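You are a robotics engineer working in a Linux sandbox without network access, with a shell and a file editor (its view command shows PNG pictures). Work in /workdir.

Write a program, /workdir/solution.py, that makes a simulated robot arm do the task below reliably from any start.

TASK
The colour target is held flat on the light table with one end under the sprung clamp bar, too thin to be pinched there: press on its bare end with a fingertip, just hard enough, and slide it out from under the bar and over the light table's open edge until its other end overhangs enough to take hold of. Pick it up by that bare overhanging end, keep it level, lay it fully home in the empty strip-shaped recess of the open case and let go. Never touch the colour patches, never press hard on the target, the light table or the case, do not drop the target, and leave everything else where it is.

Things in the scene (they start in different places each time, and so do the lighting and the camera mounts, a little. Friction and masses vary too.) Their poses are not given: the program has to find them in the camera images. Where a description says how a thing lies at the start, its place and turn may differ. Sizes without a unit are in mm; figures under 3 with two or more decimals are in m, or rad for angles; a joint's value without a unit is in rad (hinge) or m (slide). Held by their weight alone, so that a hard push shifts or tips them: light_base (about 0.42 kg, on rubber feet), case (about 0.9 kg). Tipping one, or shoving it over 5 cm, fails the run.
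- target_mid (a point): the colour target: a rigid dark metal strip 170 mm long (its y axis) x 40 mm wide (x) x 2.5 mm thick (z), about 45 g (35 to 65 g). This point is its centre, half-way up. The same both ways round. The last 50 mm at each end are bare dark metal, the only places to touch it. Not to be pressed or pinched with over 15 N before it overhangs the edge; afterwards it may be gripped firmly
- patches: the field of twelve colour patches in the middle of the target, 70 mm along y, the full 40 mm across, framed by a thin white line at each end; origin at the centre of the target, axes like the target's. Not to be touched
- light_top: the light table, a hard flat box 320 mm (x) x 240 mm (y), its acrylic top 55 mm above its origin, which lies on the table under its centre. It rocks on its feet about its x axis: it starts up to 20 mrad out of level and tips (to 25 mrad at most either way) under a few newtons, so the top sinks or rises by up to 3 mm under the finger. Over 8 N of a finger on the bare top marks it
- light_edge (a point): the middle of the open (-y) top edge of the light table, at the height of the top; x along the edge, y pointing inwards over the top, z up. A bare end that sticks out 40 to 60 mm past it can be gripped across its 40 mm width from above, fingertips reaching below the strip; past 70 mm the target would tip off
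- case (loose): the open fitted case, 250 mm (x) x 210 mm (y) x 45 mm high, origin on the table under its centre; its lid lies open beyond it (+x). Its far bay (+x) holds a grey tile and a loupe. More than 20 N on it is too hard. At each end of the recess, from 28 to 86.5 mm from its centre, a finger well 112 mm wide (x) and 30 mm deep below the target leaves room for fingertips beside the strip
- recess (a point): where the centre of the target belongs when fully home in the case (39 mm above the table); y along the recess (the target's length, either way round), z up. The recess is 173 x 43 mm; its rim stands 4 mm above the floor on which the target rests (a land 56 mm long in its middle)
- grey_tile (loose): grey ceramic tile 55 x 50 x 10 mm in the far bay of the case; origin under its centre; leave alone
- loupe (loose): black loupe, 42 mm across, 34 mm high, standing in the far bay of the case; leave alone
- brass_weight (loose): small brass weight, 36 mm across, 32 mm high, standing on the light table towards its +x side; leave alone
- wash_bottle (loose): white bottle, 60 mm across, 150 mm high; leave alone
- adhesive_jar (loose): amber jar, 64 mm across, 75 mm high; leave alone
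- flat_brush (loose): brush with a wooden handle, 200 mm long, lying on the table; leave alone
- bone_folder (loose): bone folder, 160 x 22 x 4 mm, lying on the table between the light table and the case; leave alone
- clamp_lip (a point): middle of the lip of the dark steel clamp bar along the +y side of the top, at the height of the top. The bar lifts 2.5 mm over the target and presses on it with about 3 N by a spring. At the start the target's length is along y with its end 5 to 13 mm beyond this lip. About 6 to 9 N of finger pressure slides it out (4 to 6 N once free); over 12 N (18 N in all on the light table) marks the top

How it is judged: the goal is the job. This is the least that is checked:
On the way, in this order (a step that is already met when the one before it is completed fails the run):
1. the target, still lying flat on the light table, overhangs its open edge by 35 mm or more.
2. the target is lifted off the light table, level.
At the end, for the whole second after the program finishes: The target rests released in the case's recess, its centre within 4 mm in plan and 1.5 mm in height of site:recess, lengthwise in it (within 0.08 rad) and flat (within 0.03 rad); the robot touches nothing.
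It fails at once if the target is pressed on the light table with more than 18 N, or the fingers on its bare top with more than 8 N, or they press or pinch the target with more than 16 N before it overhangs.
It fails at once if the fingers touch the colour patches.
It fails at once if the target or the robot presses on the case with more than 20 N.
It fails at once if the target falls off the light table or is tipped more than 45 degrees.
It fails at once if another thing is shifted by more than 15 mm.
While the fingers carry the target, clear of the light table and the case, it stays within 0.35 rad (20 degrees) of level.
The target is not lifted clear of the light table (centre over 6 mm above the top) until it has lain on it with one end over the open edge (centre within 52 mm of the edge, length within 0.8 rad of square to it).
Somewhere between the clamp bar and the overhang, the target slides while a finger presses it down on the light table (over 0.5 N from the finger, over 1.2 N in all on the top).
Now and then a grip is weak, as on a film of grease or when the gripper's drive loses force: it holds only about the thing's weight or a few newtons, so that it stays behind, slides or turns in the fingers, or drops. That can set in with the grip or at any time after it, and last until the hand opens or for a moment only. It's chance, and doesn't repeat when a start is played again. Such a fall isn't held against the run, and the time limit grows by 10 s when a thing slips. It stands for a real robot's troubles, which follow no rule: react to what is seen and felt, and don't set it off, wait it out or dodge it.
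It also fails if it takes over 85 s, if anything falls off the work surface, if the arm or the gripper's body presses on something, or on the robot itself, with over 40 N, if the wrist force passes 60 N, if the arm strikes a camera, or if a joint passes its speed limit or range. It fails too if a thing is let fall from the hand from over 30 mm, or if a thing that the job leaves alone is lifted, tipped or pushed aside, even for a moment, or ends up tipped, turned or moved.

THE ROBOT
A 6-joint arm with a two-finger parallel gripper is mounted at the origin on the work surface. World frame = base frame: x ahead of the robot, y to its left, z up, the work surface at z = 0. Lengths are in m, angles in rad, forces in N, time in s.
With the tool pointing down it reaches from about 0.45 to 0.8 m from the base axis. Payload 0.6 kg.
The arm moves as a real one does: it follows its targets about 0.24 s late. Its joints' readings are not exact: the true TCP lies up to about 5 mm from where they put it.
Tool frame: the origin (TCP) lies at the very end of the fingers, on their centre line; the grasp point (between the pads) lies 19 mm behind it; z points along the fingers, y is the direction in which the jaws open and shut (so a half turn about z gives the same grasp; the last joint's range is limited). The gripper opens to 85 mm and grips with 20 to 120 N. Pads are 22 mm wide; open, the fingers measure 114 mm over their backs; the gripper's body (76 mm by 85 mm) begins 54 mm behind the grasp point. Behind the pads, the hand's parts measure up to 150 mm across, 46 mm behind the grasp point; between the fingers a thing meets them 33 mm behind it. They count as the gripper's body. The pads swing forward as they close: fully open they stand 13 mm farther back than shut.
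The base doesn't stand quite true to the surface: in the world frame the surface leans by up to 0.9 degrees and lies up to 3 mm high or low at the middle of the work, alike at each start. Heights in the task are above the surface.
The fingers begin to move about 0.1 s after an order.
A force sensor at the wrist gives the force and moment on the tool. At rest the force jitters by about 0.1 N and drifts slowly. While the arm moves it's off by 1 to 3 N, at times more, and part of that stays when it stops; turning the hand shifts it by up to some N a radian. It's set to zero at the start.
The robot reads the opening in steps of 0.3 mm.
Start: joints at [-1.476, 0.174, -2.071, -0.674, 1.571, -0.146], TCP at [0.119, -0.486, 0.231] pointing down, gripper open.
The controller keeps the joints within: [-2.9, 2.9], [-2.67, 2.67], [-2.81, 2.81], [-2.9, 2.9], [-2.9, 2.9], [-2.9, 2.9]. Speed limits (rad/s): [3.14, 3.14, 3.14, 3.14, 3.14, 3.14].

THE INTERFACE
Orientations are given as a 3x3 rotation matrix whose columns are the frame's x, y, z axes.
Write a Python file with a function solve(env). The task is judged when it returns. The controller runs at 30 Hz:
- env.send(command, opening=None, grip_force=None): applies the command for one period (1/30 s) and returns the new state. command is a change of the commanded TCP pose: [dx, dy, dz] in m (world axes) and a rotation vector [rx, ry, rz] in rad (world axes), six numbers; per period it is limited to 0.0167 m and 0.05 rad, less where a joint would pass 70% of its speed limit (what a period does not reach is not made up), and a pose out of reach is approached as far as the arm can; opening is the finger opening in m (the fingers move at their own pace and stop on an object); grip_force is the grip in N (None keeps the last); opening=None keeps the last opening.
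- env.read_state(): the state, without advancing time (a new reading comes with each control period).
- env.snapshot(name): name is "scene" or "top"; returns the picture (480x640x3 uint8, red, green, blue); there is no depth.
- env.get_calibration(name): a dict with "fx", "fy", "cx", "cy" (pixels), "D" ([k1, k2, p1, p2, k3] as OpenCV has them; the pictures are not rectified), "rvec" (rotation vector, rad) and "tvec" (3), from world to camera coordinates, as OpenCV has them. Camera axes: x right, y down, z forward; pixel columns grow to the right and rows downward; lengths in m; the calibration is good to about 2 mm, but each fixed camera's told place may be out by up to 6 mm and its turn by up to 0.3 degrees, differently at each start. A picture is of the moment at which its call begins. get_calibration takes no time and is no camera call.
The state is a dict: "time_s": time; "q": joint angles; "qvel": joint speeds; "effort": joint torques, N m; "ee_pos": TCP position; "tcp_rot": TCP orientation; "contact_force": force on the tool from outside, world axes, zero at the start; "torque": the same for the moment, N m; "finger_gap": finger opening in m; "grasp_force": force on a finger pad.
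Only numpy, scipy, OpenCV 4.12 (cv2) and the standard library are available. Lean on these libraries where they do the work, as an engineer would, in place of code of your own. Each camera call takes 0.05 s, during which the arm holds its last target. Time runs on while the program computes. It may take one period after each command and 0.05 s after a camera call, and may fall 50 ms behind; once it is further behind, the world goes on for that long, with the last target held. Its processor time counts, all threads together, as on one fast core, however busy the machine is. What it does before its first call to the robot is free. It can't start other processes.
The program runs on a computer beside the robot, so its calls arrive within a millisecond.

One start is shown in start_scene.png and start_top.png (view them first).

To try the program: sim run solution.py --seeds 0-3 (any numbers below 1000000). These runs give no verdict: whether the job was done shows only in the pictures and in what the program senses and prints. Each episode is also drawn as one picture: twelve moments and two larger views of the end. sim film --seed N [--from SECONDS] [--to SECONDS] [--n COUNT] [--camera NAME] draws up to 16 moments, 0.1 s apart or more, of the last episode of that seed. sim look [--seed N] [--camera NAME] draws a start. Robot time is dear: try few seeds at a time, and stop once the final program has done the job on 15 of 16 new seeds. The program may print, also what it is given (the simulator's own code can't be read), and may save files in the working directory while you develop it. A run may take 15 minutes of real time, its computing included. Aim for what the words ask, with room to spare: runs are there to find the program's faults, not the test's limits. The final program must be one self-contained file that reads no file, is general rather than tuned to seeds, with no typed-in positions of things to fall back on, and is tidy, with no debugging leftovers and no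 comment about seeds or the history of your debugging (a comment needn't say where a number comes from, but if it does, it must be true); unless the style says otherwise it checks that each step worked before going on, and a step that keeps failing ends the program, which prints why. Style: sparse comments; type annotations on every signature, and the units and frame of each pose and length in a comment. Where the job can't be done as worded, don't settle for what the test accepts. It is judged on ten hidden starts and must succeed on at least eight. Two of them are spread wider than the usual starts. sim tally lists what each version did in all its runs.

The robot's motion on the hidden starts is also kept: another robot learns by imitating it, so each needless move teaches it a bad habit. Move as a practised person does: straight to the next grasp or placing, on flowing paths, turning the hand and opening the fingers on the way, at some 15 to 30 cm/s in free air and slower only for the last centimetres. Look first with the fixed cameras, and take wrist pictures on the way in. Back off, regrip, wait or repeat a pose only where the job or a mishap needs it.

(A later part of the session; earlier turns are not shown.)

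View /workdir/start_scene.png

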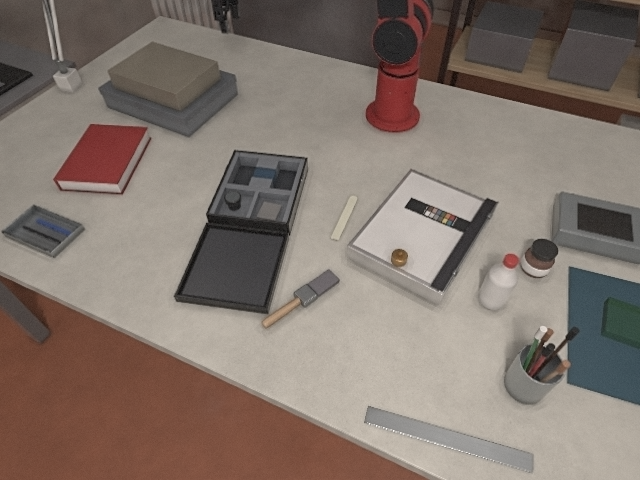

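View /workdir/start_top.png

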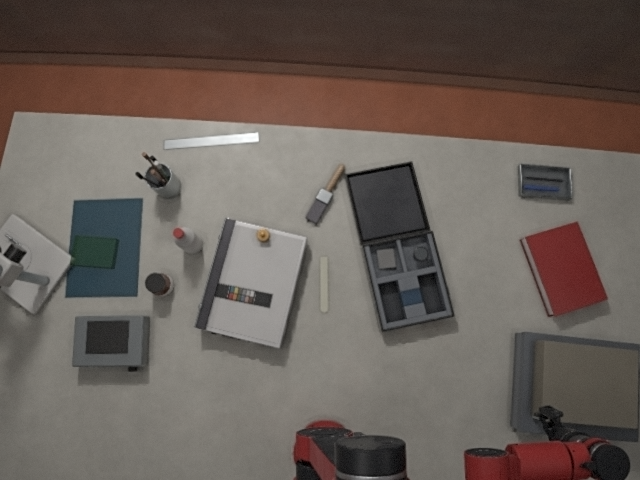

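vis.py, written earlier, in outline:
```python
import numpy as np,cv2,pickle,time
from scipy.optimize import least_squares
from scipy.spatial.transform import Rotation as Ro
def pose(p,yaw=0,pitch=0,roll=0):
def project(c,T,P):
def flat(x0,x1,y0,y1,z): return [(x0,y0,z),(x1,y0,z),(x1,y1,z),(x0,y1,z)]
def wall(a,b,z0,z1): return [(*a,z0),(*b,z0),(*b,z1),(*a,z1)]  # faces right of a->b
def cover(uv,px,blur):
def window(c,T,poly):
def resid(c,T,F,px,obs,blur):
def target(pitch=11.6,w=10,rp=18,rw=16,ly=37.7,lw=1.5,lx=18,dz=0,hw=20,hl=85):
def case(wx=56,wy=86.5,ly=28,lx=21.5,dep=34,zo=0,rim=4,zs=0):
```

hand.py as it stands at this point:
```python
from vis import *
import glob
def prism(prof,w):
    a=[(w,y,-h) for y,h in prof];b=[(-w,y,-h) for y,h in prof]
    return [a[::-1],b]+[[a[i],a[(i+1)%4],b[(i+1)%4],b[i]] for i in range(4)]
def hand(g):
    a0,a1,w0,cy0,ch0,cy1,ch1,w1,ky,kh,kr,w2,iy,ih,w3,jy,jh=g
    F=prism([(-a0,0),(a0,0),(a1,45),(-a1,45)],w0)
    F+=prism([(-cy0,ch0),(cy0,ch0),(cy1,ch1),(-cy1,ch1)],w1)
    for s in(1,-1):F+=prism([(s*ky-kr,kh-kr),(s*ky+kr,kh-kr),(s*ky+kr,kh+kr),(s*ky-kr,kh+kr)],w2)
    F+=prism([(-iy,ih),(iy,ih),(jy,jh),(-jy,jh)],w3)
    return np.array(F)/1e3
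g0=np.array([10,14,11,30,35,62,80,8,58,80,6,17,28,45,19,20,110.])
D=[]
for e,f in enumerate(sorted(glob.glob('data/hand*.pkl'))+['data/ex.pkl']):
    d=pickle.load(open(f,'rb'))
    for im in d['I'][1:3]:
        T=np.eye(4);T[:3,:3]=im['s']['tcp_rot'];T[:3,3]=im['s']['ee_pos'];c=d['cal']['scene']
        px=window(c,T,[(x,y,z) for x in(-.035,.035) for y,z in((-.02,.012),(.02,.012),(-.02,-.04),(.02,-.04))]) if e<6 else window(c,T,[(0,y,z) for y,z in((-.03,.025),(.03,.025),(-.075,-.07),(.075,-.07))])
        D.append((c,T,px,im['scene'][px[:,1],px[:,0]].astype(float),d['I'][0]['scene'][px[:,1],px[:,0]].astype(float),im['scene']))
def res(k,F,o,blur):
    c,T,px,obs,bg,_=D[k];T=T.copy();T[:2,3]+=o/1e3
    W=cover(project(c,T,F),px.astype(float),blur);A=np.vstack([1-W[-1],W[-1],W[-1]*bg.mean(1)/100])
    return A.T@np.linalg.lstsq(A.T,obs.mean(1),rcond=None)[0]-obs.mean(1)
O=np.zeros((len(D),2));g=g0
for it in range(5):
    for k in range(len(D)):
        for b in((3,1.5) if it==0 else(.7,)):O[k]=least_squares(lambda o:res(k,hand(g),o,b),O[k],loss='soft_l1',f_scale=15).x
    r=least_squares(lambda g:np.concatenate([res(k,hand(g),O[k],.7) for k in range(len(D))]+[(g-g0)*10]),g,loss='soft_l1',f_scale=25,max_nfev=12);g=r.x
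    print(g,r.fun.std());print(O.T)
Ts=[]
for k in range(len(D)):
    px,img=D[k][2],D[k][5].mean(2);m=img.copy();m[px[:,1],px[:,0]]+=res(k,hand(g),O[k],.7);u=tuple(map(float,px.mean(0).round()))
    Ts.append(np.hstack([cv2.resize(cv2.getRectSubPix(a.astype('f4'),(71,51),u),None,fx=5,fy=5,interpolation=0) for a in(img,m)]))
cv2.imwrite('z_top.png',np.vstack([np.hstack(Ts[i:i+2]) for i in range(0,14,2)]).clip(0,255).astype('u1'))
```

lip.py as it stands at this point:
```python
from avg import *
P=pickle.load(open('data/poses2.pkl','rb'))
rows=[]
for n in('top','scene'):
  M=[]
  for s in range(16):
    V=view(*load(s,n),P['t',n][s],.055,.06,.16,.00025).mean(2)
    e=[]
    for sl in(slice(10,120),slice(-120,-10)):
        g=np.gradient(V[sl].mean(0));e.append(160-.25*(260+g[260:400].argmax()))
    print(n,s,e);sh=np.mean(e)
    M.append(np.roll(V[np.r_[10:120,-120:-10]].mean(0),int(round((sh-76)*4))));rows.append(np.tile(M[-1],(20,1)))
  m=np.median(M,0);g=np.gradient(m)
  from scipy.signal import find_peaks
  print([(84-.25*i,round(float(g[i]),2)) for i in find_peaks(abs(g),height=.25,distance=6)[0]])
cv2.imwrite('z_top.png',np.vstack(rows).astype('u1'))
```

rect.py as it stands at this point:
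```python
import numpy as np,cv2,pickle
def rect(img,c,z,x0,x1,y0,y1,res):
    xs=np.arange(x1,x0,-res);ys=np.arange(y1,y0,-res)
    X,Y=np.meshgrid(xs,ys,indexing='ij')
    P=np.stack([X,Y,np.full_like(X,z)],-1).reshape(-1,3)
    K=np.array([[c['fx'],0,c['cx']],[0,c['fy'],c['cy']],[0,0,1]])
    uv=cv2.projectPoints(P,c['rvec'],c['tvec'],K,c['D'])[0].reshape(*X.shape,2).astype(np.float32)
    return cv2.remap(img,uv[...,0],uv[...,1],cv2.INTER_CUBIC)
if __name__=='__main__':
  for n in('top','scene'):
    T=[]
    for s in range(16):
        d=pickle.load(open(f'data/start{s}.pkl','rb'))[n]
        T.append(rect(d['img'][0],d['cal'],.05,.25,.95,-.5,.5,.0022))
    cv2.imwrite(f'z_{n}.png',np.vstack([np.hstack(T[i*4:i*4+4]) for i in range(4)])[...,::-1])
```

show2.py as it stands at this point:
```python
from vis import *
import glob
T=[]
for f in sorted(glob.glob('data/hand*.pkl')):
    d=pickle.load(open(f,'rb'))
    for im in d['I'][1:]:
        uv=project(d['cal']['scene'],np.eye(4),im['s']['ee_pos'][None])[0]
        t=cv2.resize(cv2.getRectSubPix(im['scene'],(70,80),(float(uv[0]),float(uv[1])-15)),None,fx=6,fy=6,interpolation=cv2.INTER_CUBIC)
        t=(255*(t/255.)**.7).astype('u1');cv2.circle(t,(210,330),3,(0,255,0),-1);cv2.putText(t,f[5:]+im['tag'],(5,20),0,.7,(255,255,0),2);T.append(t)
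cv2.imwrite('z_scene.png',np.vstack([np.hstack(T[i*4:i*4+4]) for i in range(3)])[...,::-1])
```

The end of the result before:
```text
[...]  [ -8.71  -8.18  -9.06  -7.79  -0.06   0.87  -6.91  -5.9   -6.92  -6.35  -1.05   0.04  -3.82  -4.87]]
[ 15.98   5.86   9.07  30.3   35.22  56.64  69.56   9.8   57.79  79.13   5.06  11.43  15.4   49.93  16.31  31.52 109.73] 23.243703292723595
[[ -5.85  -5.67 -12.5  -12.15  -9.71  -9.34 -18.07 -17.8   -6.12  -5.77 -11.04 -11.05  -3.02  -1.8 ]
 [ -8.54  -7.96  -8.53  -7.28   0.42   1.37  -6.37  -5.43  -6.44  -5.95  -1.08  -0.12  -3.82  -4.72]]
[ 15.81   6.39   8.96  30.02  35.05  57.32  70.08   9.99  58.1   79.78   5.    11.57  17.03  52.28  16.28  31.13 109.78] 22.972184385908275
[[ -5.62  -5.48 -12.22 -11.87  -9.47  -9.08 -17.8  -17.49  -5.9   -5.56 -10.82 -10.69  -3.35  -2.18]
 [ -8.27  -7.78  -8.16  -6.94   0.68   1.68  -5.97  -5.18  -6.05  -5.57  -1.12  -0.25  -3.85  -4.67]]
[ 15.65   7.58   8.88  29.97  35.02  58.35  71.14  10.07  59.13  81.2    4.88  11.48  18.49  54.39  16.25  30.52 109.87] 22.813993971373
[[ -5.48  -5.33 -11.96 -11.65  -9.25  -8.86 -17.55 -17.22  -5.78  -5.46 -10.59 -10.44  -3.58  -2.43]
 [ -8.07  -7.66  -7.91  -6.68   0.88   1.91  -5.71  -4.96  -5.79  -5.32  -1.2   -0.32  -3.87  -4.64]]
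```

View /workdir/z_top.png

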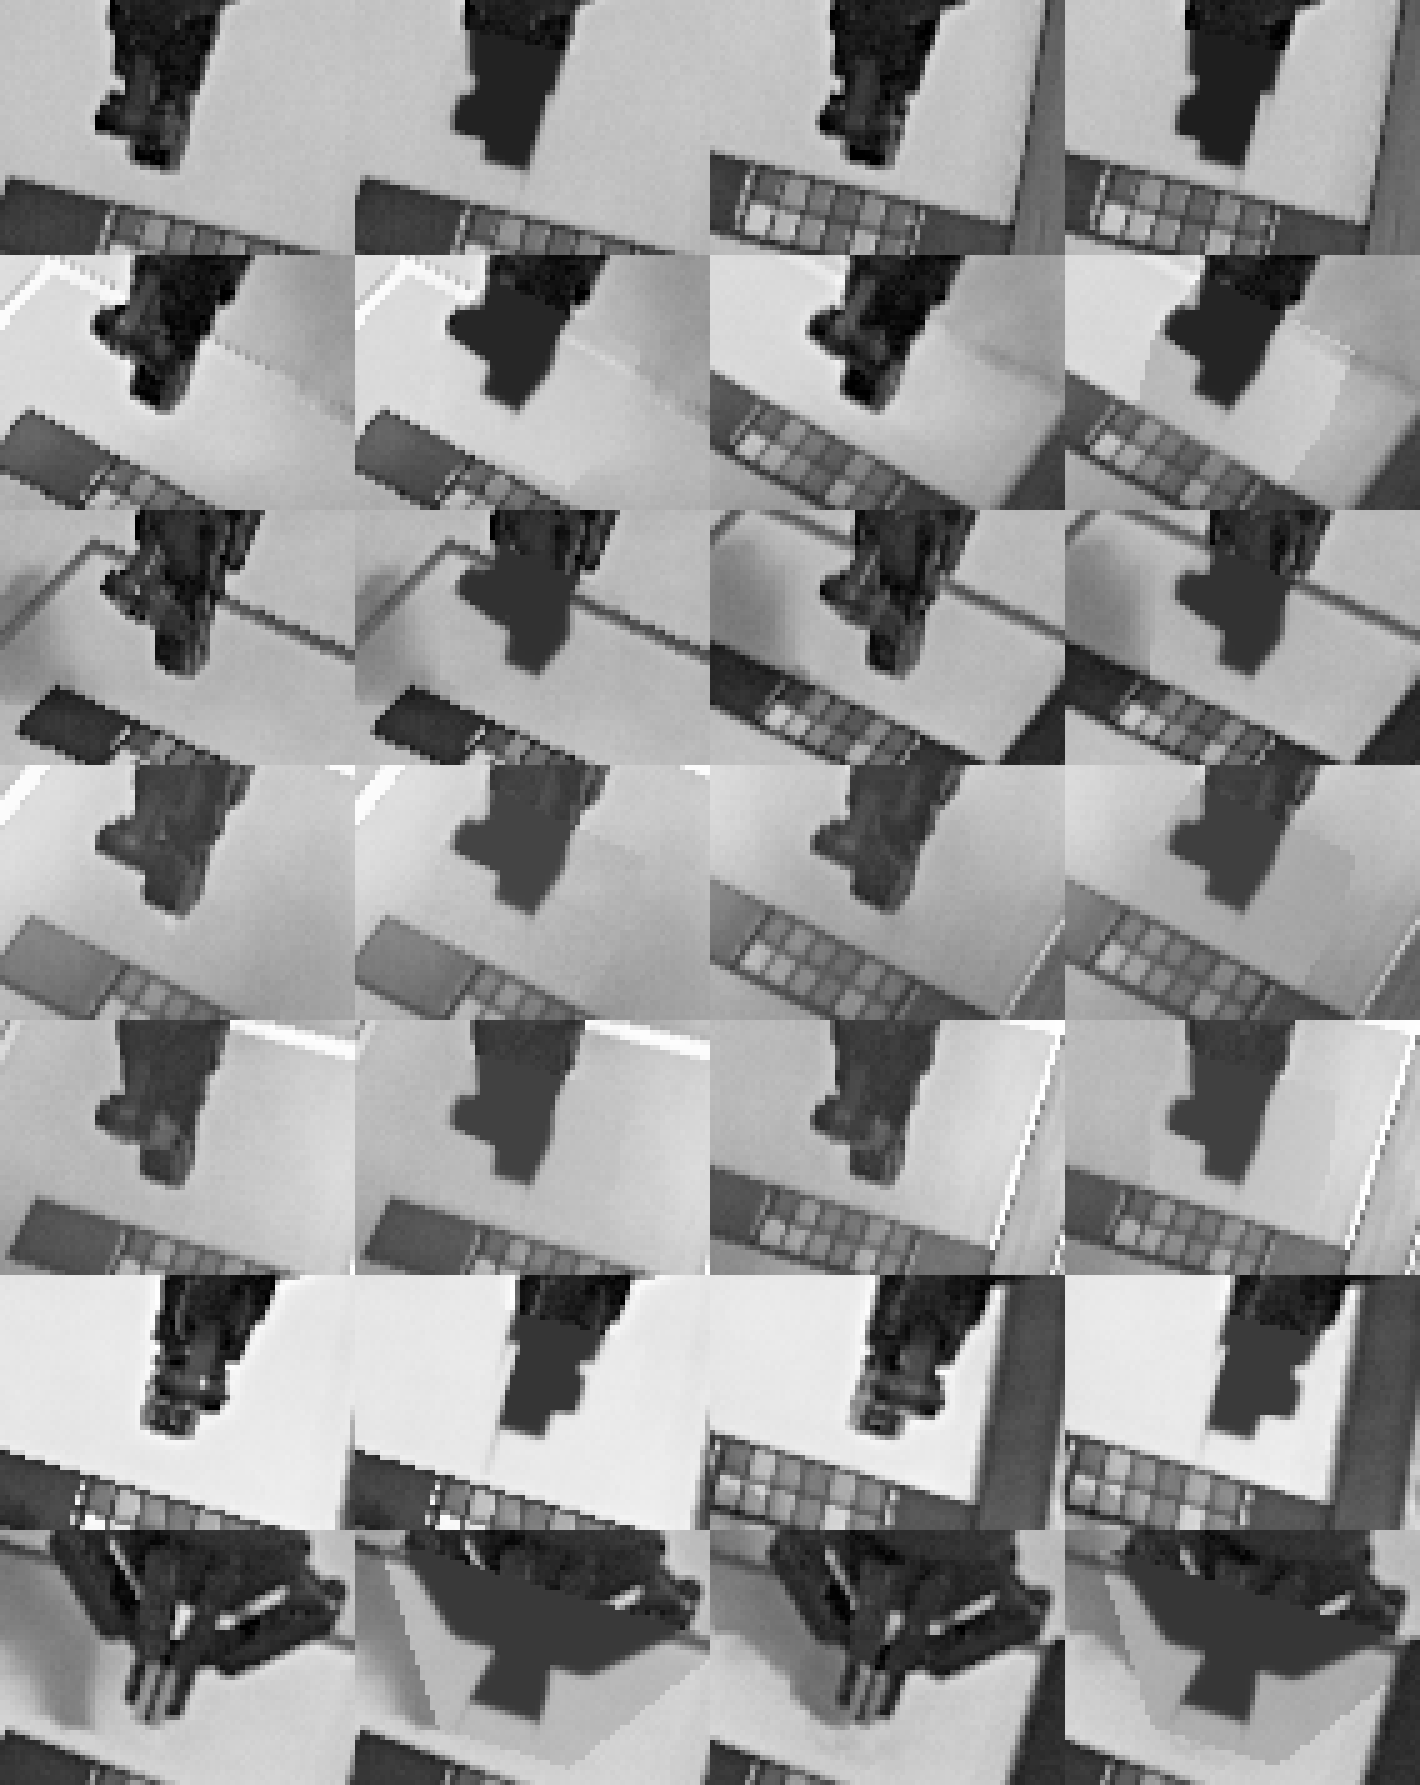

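```bash
cd /workdir; python3 - <<'E'
s=open('hand.py').read()
a=s.index('def prism');b=s.index('D=[]')
s=s[:a]+'''def solid(w,y0,h0,y1,h1): return [(x,s*y,-h) for x in(w,-w) for s in(1,-1) for y,h in((y0,h0),(y1,h1))]
def hand(g):
    a1,cy0,ch0,cy1,ch1,w1,ky,kh,kh2,w2,iy,ih,w3,jy=g
    return np.array([solid(11,11,0,a1,45),solid(w1,cy0,ch0,cy1,ch1),solid(w2,ky,kh,ky,kh2),solid(w3,iy,ih,jy,110)])/1e3
def cover(uv,px,blur):
    out=[]
    for u in uv:
        h=u[cv2.convexHull(u.astype('f4'),returnPoints=False)[:,0]];e=np.roll(h,-1,0)-h;n=np.c_[-e[:,1],e[:,0]]/np.linalg.norm(e,axis=1)[:,None]
        out.append((n@px.T-(n*h).sum(1)[:,None]).min(0))
    return [.5-.5*np.tanh(np.max(out,0)/blur)]
g0=np.array([13,30,35,62,80,8,63,78,88,15,20,45,18,25.])
'''+s[b:]
s=s.replace("obs.mean(1),rcond=None)[0]-obs.mean(1)","y,rcond=None)[0]-y").replace("T=T.copy();","T=T.copy();y=400*np.clip(obs.mean(1)/bg.mean(1),.45,.75);").replace(",W[-1]*bg.mean(1)/100","")
open('hand.py','w').write(s)
E
OPENBLAS_NUM_THREADS=1 python3 hand.py | tail -6
python3 - <<'E'
from vis import *
P=pickle.load(open('data/poses2.pkl','rb'))
for k in 'tc':
    d=(P[k,'top']-P[k,'scene'])*1e3;print(k,d.mean(0),d.std(0))
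F=target(pitch=11.35,w=9.7,rp=17.8,rw=15.7,ly=37.5,lw=1.6,lx=15)[:15];C=[]
for s in range(16):
    img,c=load(s,'scene');x=P['t','scene'][s];T=pose([x[0],x[1],.0575],x[2]);px=window(c,T,flat(-.028,.028,-.095,.066,0))
    C.append(resid(c,T,F,px,img[px[:,1],px[:,0]],.45)[1])
print(np.median(C,0).round().astype(int).tolist())
E
```

```text
[15.15 29.91 38.91 61.2  79.01 11.69 60.84 79.75 76.99 11.12 15.69 55.41 16.2  26.47] 19.888450174725268
[[ -1.71  -1.53  -9.44  -8.36  -5.94  -5.75 -13.11 -12.64  -1.56  -1.36  -7.14  -6.83  -1.92  -0.22]
 [ -7.43  -7.2   -9.    -7.49   0.93   1.26  -5.78  -5.3   -5.23  -4.72  -0.9    0.19  -2.97  -4.14]]
[15.13 29.88 39.03 61.19 79.13 11.66 60.83 79.63 77.19 11.05 15.5  55.36 16.2  26.36] 19.861093513742066
[[ -1.54  -1.38  -9.32  -8.25  -5.77  -5.58 -12.92 -12.41  -1.41  -1.21  -7.04  -6.77  -1.77  -0.04]
 [ -7.44  -7.19  -9.    -7.54   0.96   1.29  -5.8   -5.32  -5.2   -4.74  -0.88   0.26  -2.93  -4.14]]
t [2.69 1.07 7.79] [ 6.96  4.19 13.34]
c [ 5.17  2.92 -1.  ] [7.12 6.07 5.83]
[[108, 123, 122], [207, 191, 149], [117, 111, 100], [154, 149, 147], [196, 187, 183], [225, 217, 211], [148, 93, 89], [187, 140, 111], [112, 108, 90], [119, 121, 126], [179, 156, 148], [111, 91, 84], [206, 196, 195], [207, 200, 196], [67, 63, 60], [199, 192, 187]]
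```

```bash
cd /workdir; cat > solution.py <<'E'
"""Slide the colour target out of its clamp, pick it up by the overhang and lay it in its case.

Units are m, rad, N and s unless a name or comment says mm. A pose is a 4x4 matrix in the robot's
base frame unless noted. The target's frame lies at the centre of its top face, z up, y along the
strip away from the gripped end. The recess frame is the target's frame when it is fully home.
"""
from collections import deque
from collections.abc import Iterator, Sequence
from dataclasses import dataclass, replace
from functools import cached_property
from typing import Any

import cv2
import numpy as np
from scipy.interpolate import BPoly
from scipy.optimize import least_squares
from scipy.spatial.transform import Rotation

Array = np.ndarray
Vector = Sequence[float] | Array
Quad = list[tuple[float, float, float]]

PERIOD = 1 / 30
LAG = 0.24
START_TCP = (0.119, -0.486, 0.231)  # the arm's commanded start, base frame
UP = np.array([0.0, 0.0, 1.0])
FREE_SPEED, CARRY_SPEED, TOUCH_SPEED, ACCELERATION = 0.28, 0.22, 0.01, 0.45

# Heights of the target's top face above the work surface.
ON_LIGHT_TABLE, IN_RECESS = 0.0575, 0.04025
# Lengths along the target's y, from its centre.
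HALF_LENGTH, PATCH_END, GRIP_POINT = 0.085, 0.037, -0.058
LIP_RANGE = (0.072, 0.080)
LIP_TO_EDGE, OVERHANG = 0.209, 0.052
GRIP_DEPTH = 0.016  # TCP below the target's top face
TARGET_WIDTH, OPENING = 0.040, 0.062
CLAMPED_PRESS, FREE_PRESS, GRIP_FORCE = 8.5, 5.0, 60.0
MIN_SCORE = 0.55
TRIES = 3


class Failure(Exception):
    """A step that cannot be completed."""


class Slipped(Exception):
    """The target no longer sits in the fingers as it was gripped."""


# ---------------------------------------------------------------- geometry

def pose(position: Vector = (0, 0, 0), yaw: float = 0.0, pitch: float = 0.0, roll: float = 0.0) -> Array:
    """Pose turned by yaw about z, then by pitch about its own x and roll about its own y."""
    result = np.eye(4)
    result[:3, :3] = Rotation.from_euler("ZXY", [yaw, pitch, roll]).as_matrix()
    result[:3, 3] = position
    return result


def angles(frame: Array) -> Array:
    return Rotation.from_matrix(frame[:3, :3]).as_euler("ZXY")


def moved(frame: Array, shift: Vector) -> Array:
    """The pose shifted along the base axes."""
    return pose(shift) @ frame


def relative(frame: Array, other: Array) -> Array:
    return np.linalg.inv(frame) @ other


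def hand_at(target: Array, along: float, height: float) -> Array:
    """Upright TCP pose, jaws across the target, over the point `along` its y."""
    point = (target @ [0, along, 0, 1])[:3] + height * UP
    return pose(point, angles(target)[0] - np.pi / 2, np.pi)


# ---------------------------------------------------------------- what the things look like

def flat(x0: float, x1: float, y0: float, y1: float, z: float) -> Quad:
    return [(x0, y0, z), (x1, y0, z), (x1, y1, z), (x0, y1, z)]


def wall(x0: float, y0: float, x1: float, y1: float, low: float, high: float) -> Quad:
    """Upright face that looks to the right of the line from point 0 to point 1."""
    return [(x0, y0, low), (x1, y1, low), (x1, y1, high), (x0, y0, high)]


def coverage(quads: Array, pixels: Array, blur: float) -> Array:
    """Share of each pixel taken by each quad (nearest first) and, last, by the background."""
    edges = np.roll(quads, -1, 1) - quads
    normals = edges[..., ::-1] * [1, -1] / (np.linalg.norm(edges, axis=-1, keepdims=True) + 1e-9) / blur
    facing = edges[:, 0, 0] * edges[:, 1, 1] < edges[:, 0, 1] * edges[:, 1, 0]
    inside = np.tanh(normals[facing] @ pixels.T - (normals * quads).sum(-1, keepdims=True)[facing])
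    share = np.zeros((len(quads), len(pixels)))
    share[facing] = np.maximum(inside[:, 0] + inside[:, 2], 0) * np.maximum(inside[:, 1] + inside[:, 3], 0) / 4
    return np.diff(np.minimum(np.cumsum(share, 0), 1), axis=0, prepend=0, append=1)


@dataclass(frozen=True)
class Model:
    faces: Array  # quads in the thing's frame, nearest first
    colours: Array  # typical RGB of each face, then of the background
    window: tuple[float, float, float, float]  # x0, x1, y0, y1 of the part to look at, thing's frame
    cell: float = 0.002  # grid of the template search

    @cached_property
    def template(self) -> Array:
        """The window from above: rows run down x, columns down y."""
        x0, x1, y0, y1 = self.window
        rows, columns = round((x1 - x0) / self.cell) + 1, round((y1 - y0) / self.cell) + 1
        quads = ([y1, x1] - self.faces[..., 1::-1]) / self.cell
        grid = np.indices((rows, columns))[::-1].reshape(2, -1).T
        image = coverage(quads, grid, 0.002 / self.cell).T @ self.colours
        return image.reshape(rows, columns, 3).astype(np.float32)


def painted(faces_mm: list[tuple[Quad, Vector]], background: Vector, window: tuple[float, ...]) -> Model:
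    quads, colours = zip(*faces_mm)
    return Model(np.array(quads) / 1000, np.array([*colours, background], float), window)


def target_model(turned: bool) -> Model:
    patches = [(108, 123, 122), (207, 191, 149), (117, 111, 100), (154, 149, 147), (196, 187, 183), (225, 217, 211),
               (148, 93, 89), (187, 140, 111), (112, 108, 90), (119, 121, 126), (179, 156, 148), (111, 91, 84)]
    metal, white = (67, 63, 60), (205, 198, 195)
    cells = [flat(x - 7.85, x + 7.85, y - 4.85, y + 4.85, 0.2) for x in (8.9, -8.9) for y in 11.35 * np.arange(2.5, -3, -1)]
    corners = [(-20, -85), (20, -85), (20, 85), (-20, 85)]
    faces = list(zip(cells, patches[::-1] if turned else patches))
    faces += [(flat(-15, 15, y - 0.8, y + 0.8, 0.2), white) for y in (37.5, -37.5)]
    faces += [(flat(-20, 20, -85, 85, 0), metal)]
    faces += [(wall(*corners[i - 1], *corners[i], -2.5, 0), metal) for i in range(4)]
    return painted(faces, white, (-0.028, 0.028, -0.094, 0.066))


def recess_model() -> Model:
    foam, side, blue, dark = (110, 112, 115), (72, 75, 78), (66, 78, 90), (50, 51, 53)
    rim, land, floor = 1.5, -2.5, -32.5
    faces = [(flat(*span, rim), foam) for span in (
        (56, 80, -110, 110), (-80, -56, -110, 110), (-56, 56, 86.5, 110), (-56, 56, -110, -86.5),
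        (21.5, 56, -28.3, 28.3), (-56, -21.5, -28.3, 28.3))]
    faces += [(wall(21.5 * s, 28.3 * s, 21.5 * s, -28.3 * s, land, rim), dark) for s in (1, -1)]
    faces += [(flat(-21.5, 21.5, -28.3, 28.3, land), blue)]
    faces += [(wall(a * s, 28.3 * s, b * s, 28.3 * s, floor, top), colour) for s in (1, -1)
              for a, b, top, colour in ((21.5, -21.5, land, dark), (56, 21.5, rim, side), (-21.5, -56, rim, side))]
    faces += [(wall(-56 * s, 86.5 * s, 56 * s, 86.5 * s, floor, rim), side) for s in (1, -1)]
    faces += [(wall(56 * s, 86.5 * s, 56 * s, -86.5 * s, floor, rim), side) for s in (1, -1)]
    faces += [(flat(-56, 56, 0, 86.5, floor), dark)]
    return painted(faces, dark, (-0.064, 0.064, -0.096, 0.096))


# The shut hand as convex solids in the tool frame. Each row is in mm: half-width along x, then
# half-width along y and distance behind the TCP at either end.
SHUT_HAND = np.array([
    [(sx * half_x, sy * half_y, -back) for sx in (1, -1) for sy in (1, -1) for half_y, back in (near, far)]
    for half_x, near, far in ((11, (11, 0), (15, 45)), (11.7, (30, 39), (61, 79)), (16.2, (15.5, 55), (26.4, 110)))
]) / 1000


# ---------------------------------------------------------------- vision

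@dataclass(frozen=True)
class Camera:
    name: str
    matrix: Array
    distortion: Array
    extrinsic: Array  # base frame to camera frame
    blur: float  # width of an edge, pixels

    @property
    def position(self) -> Array:
        return np.linalg.inv(self.extrinsic)[:3, 3]

    def anchored(self, seen: Array, actual: Array) -> "Camera":
        """The calibration under which a thing that was seen at one pose lies at the other."""
        return replace(self, extrinsic=self.extrinsic @ seen @ np.linalg.inv(actual))

    def project(self, frame: Array, points: Array) -> Array:
        view = self.extrinsic @ frame
        pixels = cv2.projectPoints(points.reshape(-1, 3), view[:3, :3].copy(), view[:3, 3].copy(),
                                   self.matrix, self.distortion)[0]
        return pixels.reshape(*points.shape[:-1], 2)


def read_camera(env: Any, name: str, blur: float) -> Camera:
    told = env.get_calibration(name)
    extrinsic = pose(told["tvec"])
    extrinsic[:3, :3] = Rotation.from_rotvec(np.array(told["rvec"])).as_matrix()
    matrix = np.array([[told["fx"], 0, told["cx"]], [0, told["fy"], told["cy"]], [0, 0, 1]])
    return Camera(name, matrix, np.array(told["D"], float), extrinsic, blur)


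@dataclass(frozen=True)
class Shot:
    camera: Camera
    image: Array
    backdrop: Array | None = None  # the same view without the thing looked for

    def rectified(self, frame: Array, corner: Vector, shape: Sequence[int], cell: float) -> Array:
        """The frame's xy plane from above; rows run down x and columns down y from `corner`."""
        grid = np.array([[0, -cell, corner[0]], [-cell, 0, corner[1]], [0, 0, 0], [0, 0, 1]])
        homography = (self.camera.extrinsic @ frame @ grid)[:3]
        maps = cv2.initUndistortRectifyMap(self.camera.matrix, self.camera.distortion, np.linalg.inv(homography),
                                           np.eye(3), (shape[1], shape[0]), cv2.CV_32FC1)
        return cv2.remap(self.image, *maps, cv2.INTER_LINEAR).astype(np.float32)


def search(model: Model, shot: Shot, guess: Array, reach: Vector) -> tuple[float, Array]:
    """Correlation and pose of the best match within `reach` along the guess's x and y."""
    margin = np.ceil(np.array(reach) / model.cell).astype(int)
    corner = np.array(model.window[1::2]) + margin * model.cell
    view = shot.rectified(guess, corner, model.template.shape[:2] + 2 * margin, model.cell)
    _, score, _, place = cv2.minMaxLoc(cv2.matchTemplate(view, model.template, cv2.TM_CCOEFF_NORMED))
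    return score, guess @ pose((*(margin - place[::-1]) * model.cell, 0))


def best_match(model: Model, shot: Shot, guesses: Sequence[Array], reach: Vector) -> tuple[float, Array]:
    return max((search(model, shot, guess, reach) for guess in guesses), key=lambda match: match[0])


def refine(model: Model, shots: Sequence[Shot], guess: Array, spread: Vector) -> Array:
    """Fit the rendered model to the pictures, each face's colour left free.

    `spread` is the doubt about the guess's own x, y, z, yaw and pitch; zero holds one fixed.
    """
    free = np.diag(np.array(spread, float))[np.nonzero(spread)]
    views = []
    for shot in shots:
        mask = np.zeros(shot.image.shape[:2], np.uint8)
        outline = shot.camera.project(guess, np.array(flat(*model.window, 0.0)))
        cv2.fillConvexPoly(mask, outline.round().astype(np.int32), 1)
        rows, columns = np.nonzero(mask)
        behind = model.colours[-1] if shot.backdrop is None else shot.backdrop[rows, columns]
        views.append((shot.camera, np.c_[columns, rows].astype(float), shot.image[rows, columns], behind))

    def placed(x: Array) -> Array:
        change = x @ free
        return guess @ pose(change[:3], *change[3:])

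    def misfit(x: Array) -> Array:
        frame, parts = placed(x), [25 * x]
        for camera, pixels, seen, behind in views:
            share = coverage(camera.project(frame, model.faces), pixels, camera.blur)
            error = seen - share[-1, :, None] * behind
            light = np.c_[share[:-1].T @ model.colours[:-1].mean(1), 1 - share[-1], share[-1]]
            error -= light @ np.linalg.solve(light.T @ light + 1e-6 * np.eye(3), light.T @ error)
            error -= share.T @ np.linalg.solve(share @ share.T + np.eye(len(share)), share @ error)
            parts.append((error / (1 + (error / 10) ** 2) ** 0.25).ravel())
        return np.concatenate(parts)

    return placed(least_squares(misfit, np.zeros(len(free)), method="lm", ftol=3e-4, max_nfev=50).x)


def locate(model: Model, shots: Sequence[Shot], guess: Array, reach: float, spread: Vector) -> Array | None:
    """Pose of a thing near `guess`, from those of the pictures that show it."""
    weight, pull, clear = 1e-3 * np.diag([1e-3, 1e-3, 1.0]), np.zeros(3), []
    for shot in shots:
        score, match = search(model, shot, guess, (reach, reach))
        if score >= MIN_SCORE:
            ray = match[:3, 3] - shot.camera.position
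            across = np.eye(3) - np.outer(ray, ray) / (ray @ ray)
            weight += across
            pull += across @ (match - guess)[:3, 3]
            clear.append(shot)
    if not clear:
        return None
    return refine(model, clear, moved(guess, np.linalg.solve(weight, pull)), spread)


def survey(model: Model, top: Shot, height: float) -> tuple[float, Array]:
    """Best match of a level thing anywhere within the arm's reach."""
    guesses = [pose((0.55, 0, height), yaw) for yaw in np.arange(-0.64, 0.65, 0.08)]
    return best_match(replace(model, cell=0.004), top, guesses, (0.4, 0.56))


def settle_on(model: Model, shot: Shot, rough: Array, name: str) -> Array:
    """Exact pose, by one camera's calibration, of a level thing roughly at `rough`."""
    guesses = [rough @ pose(yaw=turn) for turn in np.arange(-0.06, 0.07, 0.03)]
    score, match = best_match(model, shot, guesses, (0.03, 0.03))
    if score < 0.4:
        raise Failure(f"the {shot.camera.name} camera does not show the {name}")
    for _ in range(2):
        match = refine(model, [shot], match, (0.01, 0.01, 0, 0.1, 0))
    return match


def find_lip(shots: Sequence[Shot], targets: Sequence[Array]) -> float:
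    """Distance along the target from its centre to the clamp's lip."""
    cell, far = 0.0005, 0.086
    steps = np.zeros((2, 39))
    for shot, target in zip(shots, targets):
        view = shot.rectified(target, (0.04, far), (161, 40), cell).mean(2)
        steps += np.diff([view[:30].mean(0), view[-30:].mean(0)])
    return float(np.clip(far - cell * (steps.argmax(1).mean() + 0.5), *LIP_RANGE))


def find_hand(shot: Shot, tool: Array) -> Array | None:
    """Pose, at the same height, at which the picture shows the shut hand."""
    zoom, size, margin = 4, 32, 11
    centre = shot.camera.project(tool, np.array([[0, 0, -0.012]]))[0]
    silhouette = np.zeros((size * zoom, size * zoom), np.float32)
    for solid in shot.camera.project(tool, SHUT_HAND):
        corners = ((solid - centre + size / 2) * zoom - 0.5).round().astype(np.int32)
        cv2.fillConvexPoly(silhouette, cv2.convexHull(corners), 1.0)
    now, before = (cv2.getRectSubPix(image, (size + 2 * margin,) * 2, tuple(centre), patchType=cv2.CV_32F).mean(2)
                   for image in (shot.image, shot.backdrop))
    darkened = cv2.resize(1 - np.clip(now / (before + 1), 0.45, 0.75), None, fx=zoom, fy=zoom)
    _, score, _, place = cv2.minMaxLoc(cv2.matchTemplate(darkened, silhouette, cv2.TM_CCOEFF_NORMED))
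    if score < 0.7:
        return None
    probes = np.array([shot.camera.project(moved(tool, step), np.zeros((1, 3)))[0] for step in
                       ((0, 0, 0), (0.01, 0, 0), (0, 0.01, 0))])
    shift = 0.01 * np.linalg.solve((probes[1:] - probes[0]).T, np.array(place) / zoom - margin)
    return moved(tool, (*shift, 0))


# ---------------------------------------------------------------- motion

class Arm:
    def __init__(self, env: Any) -> None:
        self.env = env
        self.state = env.read_state()
        heading = self.state["tcp_rot"][:2, 0]
        self.command = pose(START_TCP, np.arctan2(heading[1], heading[0]), np.pi)
        self.speed = 0.0
        self.opening: float | None = None
        self.grip_force: float | None = None
        self.forces: deque[float] = deque([0.0], maxlen=15)

    @property
    def tool(self) -> Array:
        """Measured TCP pose."""
        state = self.env.read_state()
        result = pose(state["ee_pos"])
        result[:3, :3] = state["tcp_rot"]
        return result

    @property
    def upward_force(self) -> float:
        return self.forces[-1]

    def step(self, goal: Array) -> None:
        turn = Rotation.from_matrix(goal[:3, :3] @ self.command[:3, :3].T).as_rotvec()
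        shift = (goal - self.command)[:3, 3]
        self.state = self.env.send(np.r_[shift, turn], opening=self.opening, grip_force=self.grip_force)
        self.command, self.speed = goal, float(np.linalg.norm(shift)) / PERIOD
        self.forces.append(float(self.state["contact_force"][2]))

    def hold(self, duration: float) -> None:
        for _ in range(round(duration / PERIOD)):
            self.step(self.command)

    def path(self, goal: Array, via: Sequence[Array], speed: float, end_speed: float = 0.0) -> Iterator[float]:
        """Follow a Bezier curve shaped by `via`, yielding the length covered after each period.

        The curve is laid out in cylindrical coordinates, which keeps it away from the base.
        """
        start = self.command
        x, y, z = np.array([frame[:3, 3] for frame in (start, *via, goal)]).T
        radius, bearing, z = BPoly(np.c_[np.hypot(x, y), np.arctan2(y, x), z][:, None], [0, 1])(np.linspace(0, 1, 200)).T
        points = np.c_[radius * np.cos(bearing), radius * np.sin(bearing), z]
        arc = np.r_[0, np.cumsum(np.linalg.norm(np.diff(points, axis=0), axis=1))]
        turn = Rotation.from_matrix(goal[:3, :3] @ start[:3, :3].T).as_rotvec()
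        length, covered, pace = max(arc[-1], 1e-6), 0.0, self.speed
        speed = min(speed, length / (np.linalg.norm(turn) + 1e-9))  # turn at 1 rad/s at most
        gain = ACCELERATION * PERIOD
        while covered < length:
            braking = np.sqrt((end_speed + gain / 2) ** 2 + 2 * ACCELERATION * (length - covered)) - gain / 2
            pace = min(pace + gain, max(speed, pace - gain), max(braking, 0.003))
            covered = min(covered + pace * PERIOD, length)
            frame = pose([np.interp(covered, arc, axis) for axis in points.T])
            frame[:3, :3] = Rotation.from_rotvec(turn * covered / length).as_matrix() @ start[:3, :3]
            self.step(frame)
            self.speed = pace
            yield covered

    def move(self, goal: Array, via: Sequence[Array] = (), speed: float = FREE_SPEED, end_speed: float = 0.0) -> None:
        for _ in self.path(goal, via, speed, end_speed):
            pass

    def touch(self, depth: float, preload: float) -> float | None:
        """Sink until something is felt and stay `preload` beyond it; returns the unloaded force reading."""
        for _ in range(round(depth / TOUCH_SPEED / PERIOD)):
            unloaded = float(np.median(self.forces))
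            self.step(moved(self.command, -TOUCH_SPEED * PERIOD * UP))
            if self.upward_force - unloaded > 2.0:
                self.step(moved(self.command, (TOUCH_SPEED * LAG - preload) * UP))
                self.speed = 0.0
                return unloaded
        return None

    def press(self, force: float, unloaded: float, shift: Vector = (0, 0, 0)) -> float:
        """One period of moving by `shift` while regulating the downward force, which is returned."""
        felt = self.upward_force - unloaded
        self.step(moved(self.command, np.array(shift) + np.clip(2.4e-5 * (felt - force), -2e-4, 4e-4) * UP))
        return felt

    def set_fingers(self, opening: float) -> float:
        """Order an opening, wait for the fingers to stop and return their gap."""
        self.opening = opening
        self.hold(0.2)
        for _ in range(30):
            gap = self.state["finger_gap"]
            self.hold(2 * PERIOD)
            if abs(self.state["finger_gap"] - gap) < 0.0005:
                break
        return self.state["finger_gap"]


# ---------------------------------------------------------------- the job

class Job:
    def __init__(self, env: Any) -> None:
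        self.env = env
        self.arm = Arm(env)
        self.top, self.scene = read_camera(env, "top", 0.75), read_camera(env, "scene", 0.55)
        self.backdrops = {camera.name: env.snapshot(camera.name) for camera in (self.top, self.scene)}
        shots = [Shot(camera, self.backdrops[camera.name]) for camera in (self.top, self.scene)]

        models = [target_model(turned) for turned in (False, True)]
        rough = survey(models[0], shots[0], ON_LIGHT_TABLE)[1]
        model = max(models, key=lambda candidate: search(candidate, shots[0], rough, (0.01, 0.01))[0])
        targets = [settle_on(model, shot, rough, "target") for shot in shots]
        self.lip = find_lip(shots, targets)
        self.target = pose(targets[1][:3, 3], angles(targets[0])[0])
        self.top, self.scene = (shot.camera.anchored(seen, self.target) for shot, seen in zip(shots, targets))
        self.pressed_model = replace(model, window=(-0.022, 0.022, -0.086, 0.026))
        self.held_model = replace(model, window=(-0.020, 0.020, -0.042, 0.080))

        # Both cameras are anchored to the recess, so that their errors cancel near it.
        model = recess_model()
        rough = survey(model, shots[0], IN_RECESS)[1]
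        recesses = [settle_on(model, shot, rough, "recess") for shot in shots]
        self.recess = pose(np.mean(recesses, 0)[:3, 3], angles(recesses[0])[0])
        self.case_cameras = [shot.camera.anchored(seen, self.recess) for shot, seen in zip(shots, recesses)]
        self.edge = np.eye(4)  # where the target's centre line crosses the open edge
        self.in_hand = np.eye(4)  # target's pose in the tool frame

    def shoot(self, camera: Camera, backdrop: bool = False) -> Shot:
        return Shot(camera, self.env.snapshot(camera.name), self.backdrops[camera.name] if backdrop else None)

    def press_point(self) -> float:
        return (PATCH_END + self.lip) / 2

    def approach(self) -> None:
        """Fly to the light table and, on the way in, register the scene camera to the hand."""
        arm = self.arm
        arm.opening, arm.grip_force = 0.0, GRIP_FORCE
        arm.move(hand_at(self.target, self.press_point() - 0.03, 0.06),
                 [hand_at(self.target, -0.08, 0.09)], end_speed=0.12)
        for _ in range(TRIES):
            tool = arm.tool
            seen = find_hand(self.shoot(self.scene, backdrop=True), tool)
            if seen is not None:
                break
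            arm.hold(0.2)
        else:
            raise Failure("the scene camera does not show the hand")
        self.target = moved(self.target, (tool - seen)[:3, 3])
        self.top, self.scene = (camera.anchored(seen, tool) for camera in (self.top, self.scene))
        self.edge = self.target @ pose((0, self.lip - LIP_TO_EDGE, 0))

    def overhang(self) -> float:
        return HALF_LENGTH - relative(self.edge, self.target)[1, 3]

    def track(self, guess: Array, reach: float) -> None:
        """Update the pose of the target lying on the light table."""
        seen = locate(self.pressed_model, [self.shoot(self.scene)], guess, reach, (0.01, 0.01, 0, 0.1, 0))
        if seen is None:
            raise Failure("lost sight of the target on the light table")
        self.target = seen

    def slide(self, clamped_force: float, clearance: float) -> None:
        """Press on the bare end and push the target along until it overhangs or the finger slips."""
        arm = self.arm
        above = hand_at(self.target, self.press_point(), clearance)
        arm.move(above, [moved(above, 0.03 * UP)], 0.12, TOUCH_SPEED)
        unloaded = arm.touch(clearance + 0.016, preload=0.0014)
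        if unloaded is None:
            raise Failure("the finger did not meet the target")
        for count in range(60):
            if arm.press(clamped_force, unloaded) > clamped_force - 1.5 and count > 3:
                break

        # The touch gives the true height, and with it the true place along the camera's ray.
        start = arm.tool
        ray = self.target[:3, 3] - self.scene.position
        shift = ray * (start[2, 3] - self.target[2, 3]) / ray[2]
        self.target, self.edge = moved(self.target, shift), moved(self.edge, shift)

        origin, forward = self.target, -self.edge[:3, 1]
        in_clamp = self.overhang() + LIP_TO_EDGE - 2 * HALF_LENGTH
        stroke, pushed, pace, checks = OVERHANG - self.overhang(), 0.0, 0.0, [0.003, 0.008, 0.02, 0.055]
        while pushed < stroke:
            clamped = in_clamp + pushed < 0.006
            limit = min(0.022 if clamped else 0.05, np.sqrt(0.2 * (stroke - pushed)) + 0.002)
            pace = min(pace + 0.1 * PERIOD, limit if arm.upward_force - unloaded > 1.5 else 0.005)
            pushed += pace * PERIOD
            arm.press(clamped_force if clamped else FREE_PRESS, unloaded, forward * pace * PERIOD)
            travel = (arm.tool - start)[:3, 3]
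            if checks and travel @ forward > checks[0]:
                checks.pop(0)
                expected = moved(origin, travel)
                self.track(expected, 0.01)
                if (expected - self.target)[:3, 3] @ forward > 0.0025:
                    back = (arm.tool - arm.command)[:3, 3] * [1, 1, 0]
                    arm.step(moved(arm.command, back + 0.004 * UP))
                    arm.speed = 0.0
                    arm.hold(0.3)
                    self.track(self.target, 0.015)
                    return
        for _ in range(7):
            arm.press(FREE_PRESS, unloaded)
        self.track(moved(origin, (arm.tool - start)[:3, 3]), 0.02)

    def slide_out(self) -> None:
        for attempt in range(TRIES):
            self.slide(CLAMPED_PRESS + attempt, 0.006 if attempt else 0.016)
            if self.overhang() > OVERHANG - 0.007:
                return
        raise Failure("the target does not follow the finger to the edge")

    def reach_for_end(self) -> None:
        """Hop over the patches and come down astride the overhanging end."""
        arm = self.arm
        goal = hand_at(self.target, GRIP_POINT, -GRIP_DEPTH)
        via = [moved(arm.command, 0.045 * UP), moved(goal, 0.07 * UP), moved(goal, 0.045 * UP)]
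        for covered in arm.path(goal, via, 0.17):
            if covered > 0.015:
                arm.opening = OPENING
        arm.hold(0.1)

    def grip(self) -> None:
        arm = self.arm
        arm.grip_force = GRIP_FORCE
        if abs(arm.set_fingers(0.0) - TARGET_WIDTH) > 0.004:
            raise Slipped
        # The jaws centre the strip and square it to themselves.
        tool = arm.tool
        lying = relative(tool, self.target)
        self.in_hand = pose((lying[0, 3], 0, lying[2, 3])) @ pose(yaw=-np.pi / 2, pitch=np.pi)

    def check_hold(self) -> None:
        arm = self.arm
        if arm.state["finger_gap"] < TARGET_WIDTH - 0.004:
            raise Slipped
        expected = arm.tool @ self.in_hand
        shot = self.shoot(self.scene)
        pivot = pose((0, GRIP_POINT, 0))
        level = search(self.held_model, shot, expected, (0.008, 0.008))
        drooped = best_match(self.held_model, shot, [expected @ pivot @ pose(pitch=-droop) @ np.linalg.inv(pivot)
                                                     for droop in (0.2, 0.35, 0.5)], (0.008, 0.008))
        if level[0] < max(MIN_SCORE, drooped[0]):
            raise Slipped
        self.scene = self.scene.anchored(moved(expected, (level[1] - expected)[:3, 3]), expected)

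    def holding(self, target: Array) -> Array:
        """TCP pose that puts the held target at the given pose."""
        return target @ np.linalg.inv(self.in_hand)

    def carry(self) -> None:
        arm = self.arm
        goal = self.holding(moved(self.recess, 0.028 * UP))
        via = [moved(arm.command, 0.04 * UP), moved(arm.command, 0.04 * UP), moved(goal, 0.035 * UP), moved(goal, 0.03 * UP)]
        next_check = 0.05
        for covered in arm.path(goal, via, CARRY_SPEED):
            if covered > next_check:
                next_check += 0.12
                self.check_hold()

    def sight_over_recess(self, reach: float) -> Array:
        """Measure the held target against the recess; returns its pose in the recess frame."""
        tool = self.arm.tool
        shots = [self.shoot(camera, backdrop=True) for camera in self.case_cameras]
        seen = locate(self.held_model, shots, tool @ self.in_hand, reach, (0.01, 0.01, 0.01, 0.008, 0.04))
        if seen is None:
            raise Slipped
        self.in_hand = relative(tool, seen)
        return relative(self.recess, seen)

    def lay(self) -> None:
        arm = self.arm
        arm.hold(0.3)
        self.sight_over_recess(0.022)
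        for _ in range(TRIES):
            arm.move(self.holding(moved(self.recess, 0.008 * UP)), speed=0.06)
            arm.hold(0.3)
            self.sight_over_recess(0.008)
            arm.move(self.holding(moved(self.recess, 0.006 * UP)), speed=0.02, end_speed=TOUCH_SPEED)
            arm.touch(0.012, preload=0.0004)
            arm.hold(0.15)
            if self.sight_over_recess(0.008)[2, 3] < 0.002:
                return
        raise Failure("the target does not go down into the recess")

    def let_go(self) -> None:
        arm = self.arm
        arm.set_fingers(OPENING - 0.006)
        arm.move(moved(arm.command, 0.07 * UP), speed=0.15)
        arm.hold(0.2)

    def is_home(self) -> bool:
        shots = [self.shoot(camera, backdrop=True) for camera in self.case_cameras]
        seen = locate(self.held_model, shots, self.recess, 0.012, (0.01, 0.01, 0.01, 0.05, 0.05))
        if seen is None:
            return False
        offset = relative(self.recess, seen)
        return bool(np.hypot(*offset[:2, 3]) < 0.003 and offset[2, 3] < 0.0015)

    def run(self) -> None:
        self.approach()
        self.slide_out()
        self.reach_for_end()
        self.grip()
        self.carry()
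        self.lay()
        self.let_go()
        if not self.is_home():
            raise Failure("the target is not home")


def solve(env: Any) -> None:
    cv2.setNumThreads(1)
    try:
        Job(env).run()
    except Failure as failure:
        print(f"Stopped: {failure}.")
    else:
        print("The target is home.")
E
cat > offline.py <<'E'
import solution as S,pickle,numpy as np,time,glob
np.set_printoptions(precision=1,suppress=True,linewidth=200)
class Env:
    def __init__(s,d):s.d=d
    def read_state(s):return s.d['s']
    def get_calibration(s,n):return s.d[n]['cal']
    def snapshot(s,n):return s.d[n]['img'][0]
S.cv2.setNumThreads(1)
P=pickle.load(open('data/poses2.pkl','rb'))
ob=S.best_match;sc=[]
def bm(*a):
    r=ob(*a);sc.append(round(r[0],2));return r
S.best_match=bm
os_=S.settle_on;got=[]
def so(*a):
    r=os_(*a);got.append(np.r_[r[:2,3],S.angles(r)[0]]);return r
S.settle_on=so
for s in range(16):
    sc.clear();got.clear();t=time.time();j=S.Job(Env(pickle.load(open(f'data/start{s}.pkl','rb'))))
    print(s,round(time.time()-t,2),sc,round(j.lip*1e3,1),*[(g-P[k][s])*1e3 for g,k in zip(got,[('t','top'),('t','scene'),('c','top'),('c','scene')])])
om=S.cv2.minMaxLoc
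def mm(a):
    r=om(a);print(round(r[1],2),end=' ');return r
S.cv2.minMaxLoc=mm
for f in sorted(glob.glob('data/hand*.pkl')):
    d=pickle.load(open(f,'rb'));cam=S.read_camera(Env({'scene':{'cal':d['cal']['scene']}}),'scene',.5)
    for im in d['I'][1:]:
        T=S.pose(im['s']['ee_pos']);T[:3,:3]=im['s']['tcp_rot'];t=time.time()
        r=S.find_hand(S.Shot(cam,im['scene'],d['I'][0]['scene']),T);print((r-T)[:2,3]*1e3,round(time.time()-t,3))
E
OPENBLAS_NUM_THREADS=1 python3 offline.py
```

```text
0 4.61 [0.98, 0.98, 0.95, 0.93, 0.93, 0.86] 72.0 [ 0.2 -0.1  0.8] [ 0.1  0.  -0.2] [0.2 0.  0.1] [-0.1  0.1 -0.6]
1 4.54 [0.95, 0.98, 0.96, 0.89, 0.92, 0.9] 74.8 [ 0.2 -0.1  0.2] [ 0.1 -0.1  0.4] [ 0.2  0.1 -0.2] [-0.1  0.  -0.6]
2 4.2 [0.94, 0.97, 0.96, 0.92, 0.93, 0.88] 75.5 [ 0.2 -0.2  0.2] [0.1 0.  0.1] [0.2 0.  0.6] [-0.  -0.  -0.1]
3 4.19 [0.96, 0.96, 0.97, 0.91, 0.93, 0.87] 76.2 [ 0.3 -0.1 -0.2] [ 0.  -0.   0.1] [0.2 0.1 0.4] [-0. -0. -0.]
4 3.78 [0.99, 0.98, 0.84, 0.91, 0.93, 0.94] 77.0 [0.4 0.1 0.3] [ 0.2 -0.1  0.1] [ 0.1 -0.  -0.1] [-0.1 -0.   0.6]
5 4.22 [0.99, 0.98, 0.96, 0.91, 0.94, 0.87] 72.0 [ 0.1 -0.1  0.7] [0.1 0.  0.1] [ 0.   0.  -0.2] [-0.1  0.1 -0.6]
6 4.47 [0.95, 0.98, 0.9, 0.94, 0.95, 0.94] 72.5 [ 0.3 -0.2  0. ] [ 0.2  0.1 -0.5] [ 0.5  0.1 -2.1] [-0.  -0.   0.2]
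7 4.43 [0.95, 0.98, 0.97, 0.91, 0.94, 0.9] 72.0 [ 0.4 -0.  -0.8] [ 0.  -0.1 -0.2] [0.2 0.  0.3] [-0.  -0.   0.8]
8 4.28 [0.94, 0.97, 0.95, 0.9, 0.92, 0.87] 74.5 [0.3 0.1 0.4] [ 0.2 -0.1  0.3] [ 0.  -0.1  0. ] [-0.1 -0.1 -0.7]
9 4.2 [0.96, 0.97, 0.97, 0.91, 0.93, 0.88] 72.0 [ 0.3 -0.1 -0.1] [ 0.1 -0.1 -0.4] [0.1 0.1 0.1] [-0.  -0.  -0.3]
10 3.89 [0.95, 0.97, 0.96, 0.91, 0.93, 0.9] 72.0 [ 0.3 -0.1  0.3] [0.2 0.  0.2] [ 0.2  0.1 -0.3] [-0.1  0.  -0.6]
11 3.95 [0.97, 0.97, 0.96, 0.9, 0.9, 0.86] 77.7 [ 0.3 -0.1  0.9] [0.2 0.  0. ] [ 0.  -0.   0.1] [-0.  -0.1 -0.8]
12 4.28 [0.96, 0.97, 0.96, 0.92, 0.92, 0.93] 77.5 [ 0.4  0.1 -0.9] [ 0.1 -0.1  0.5] [0.4 0.1 0. ] [ 0.  -0.   0.8]
13 4.51 [0.93, 0.97, 0.97, 0.95, 0.95, 0.87] 78.2 [ 0.2 -0.3 -0.1] [ 0.1  0.  -0.1] [0.1 0.  0.1] [-0.1 -0.  -0.5]
14 4.55 [0.99, 0.98, 0.97, 0.9, 0.91, 0.93] 72.0 [ 0.2  0.2 -0.4] [ 0.1 -0.1 -0.3] [ 0.2 -0.1  0.5] [-0.  -0.1  0.3]
15 3.43 [0.93, 0.98, 0.97, 0.83, 0.84, 0.95] 75.2 [ 0.1  0.1 -0.1] [ 0.1 -0.1  0.2] [-0.  -0.1 -0.2] [-0. -0.  0.]
0.95 [-0.7 -7.7] 0.02
0.96 [-1.5 -7.4] 0.013
0.92 [-8.8 -8.6] 0.013
0.93 [-8.2 -7.6] 0.013
0.92 [-6.3  1.3] 0.013
0.93 [-5.9  0.9] 0.013
0.94 [-13.3  -6.4] 0.013
0.95 [-12.4  -5.9] 0.013
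0.94 [-1.6 -5.5] 0.015
0.95 [-1.9 -5. ] 0.014
0.95 [-7.2 -1.1] 0.013
0.93 [-7.   0.2] 0.013
```

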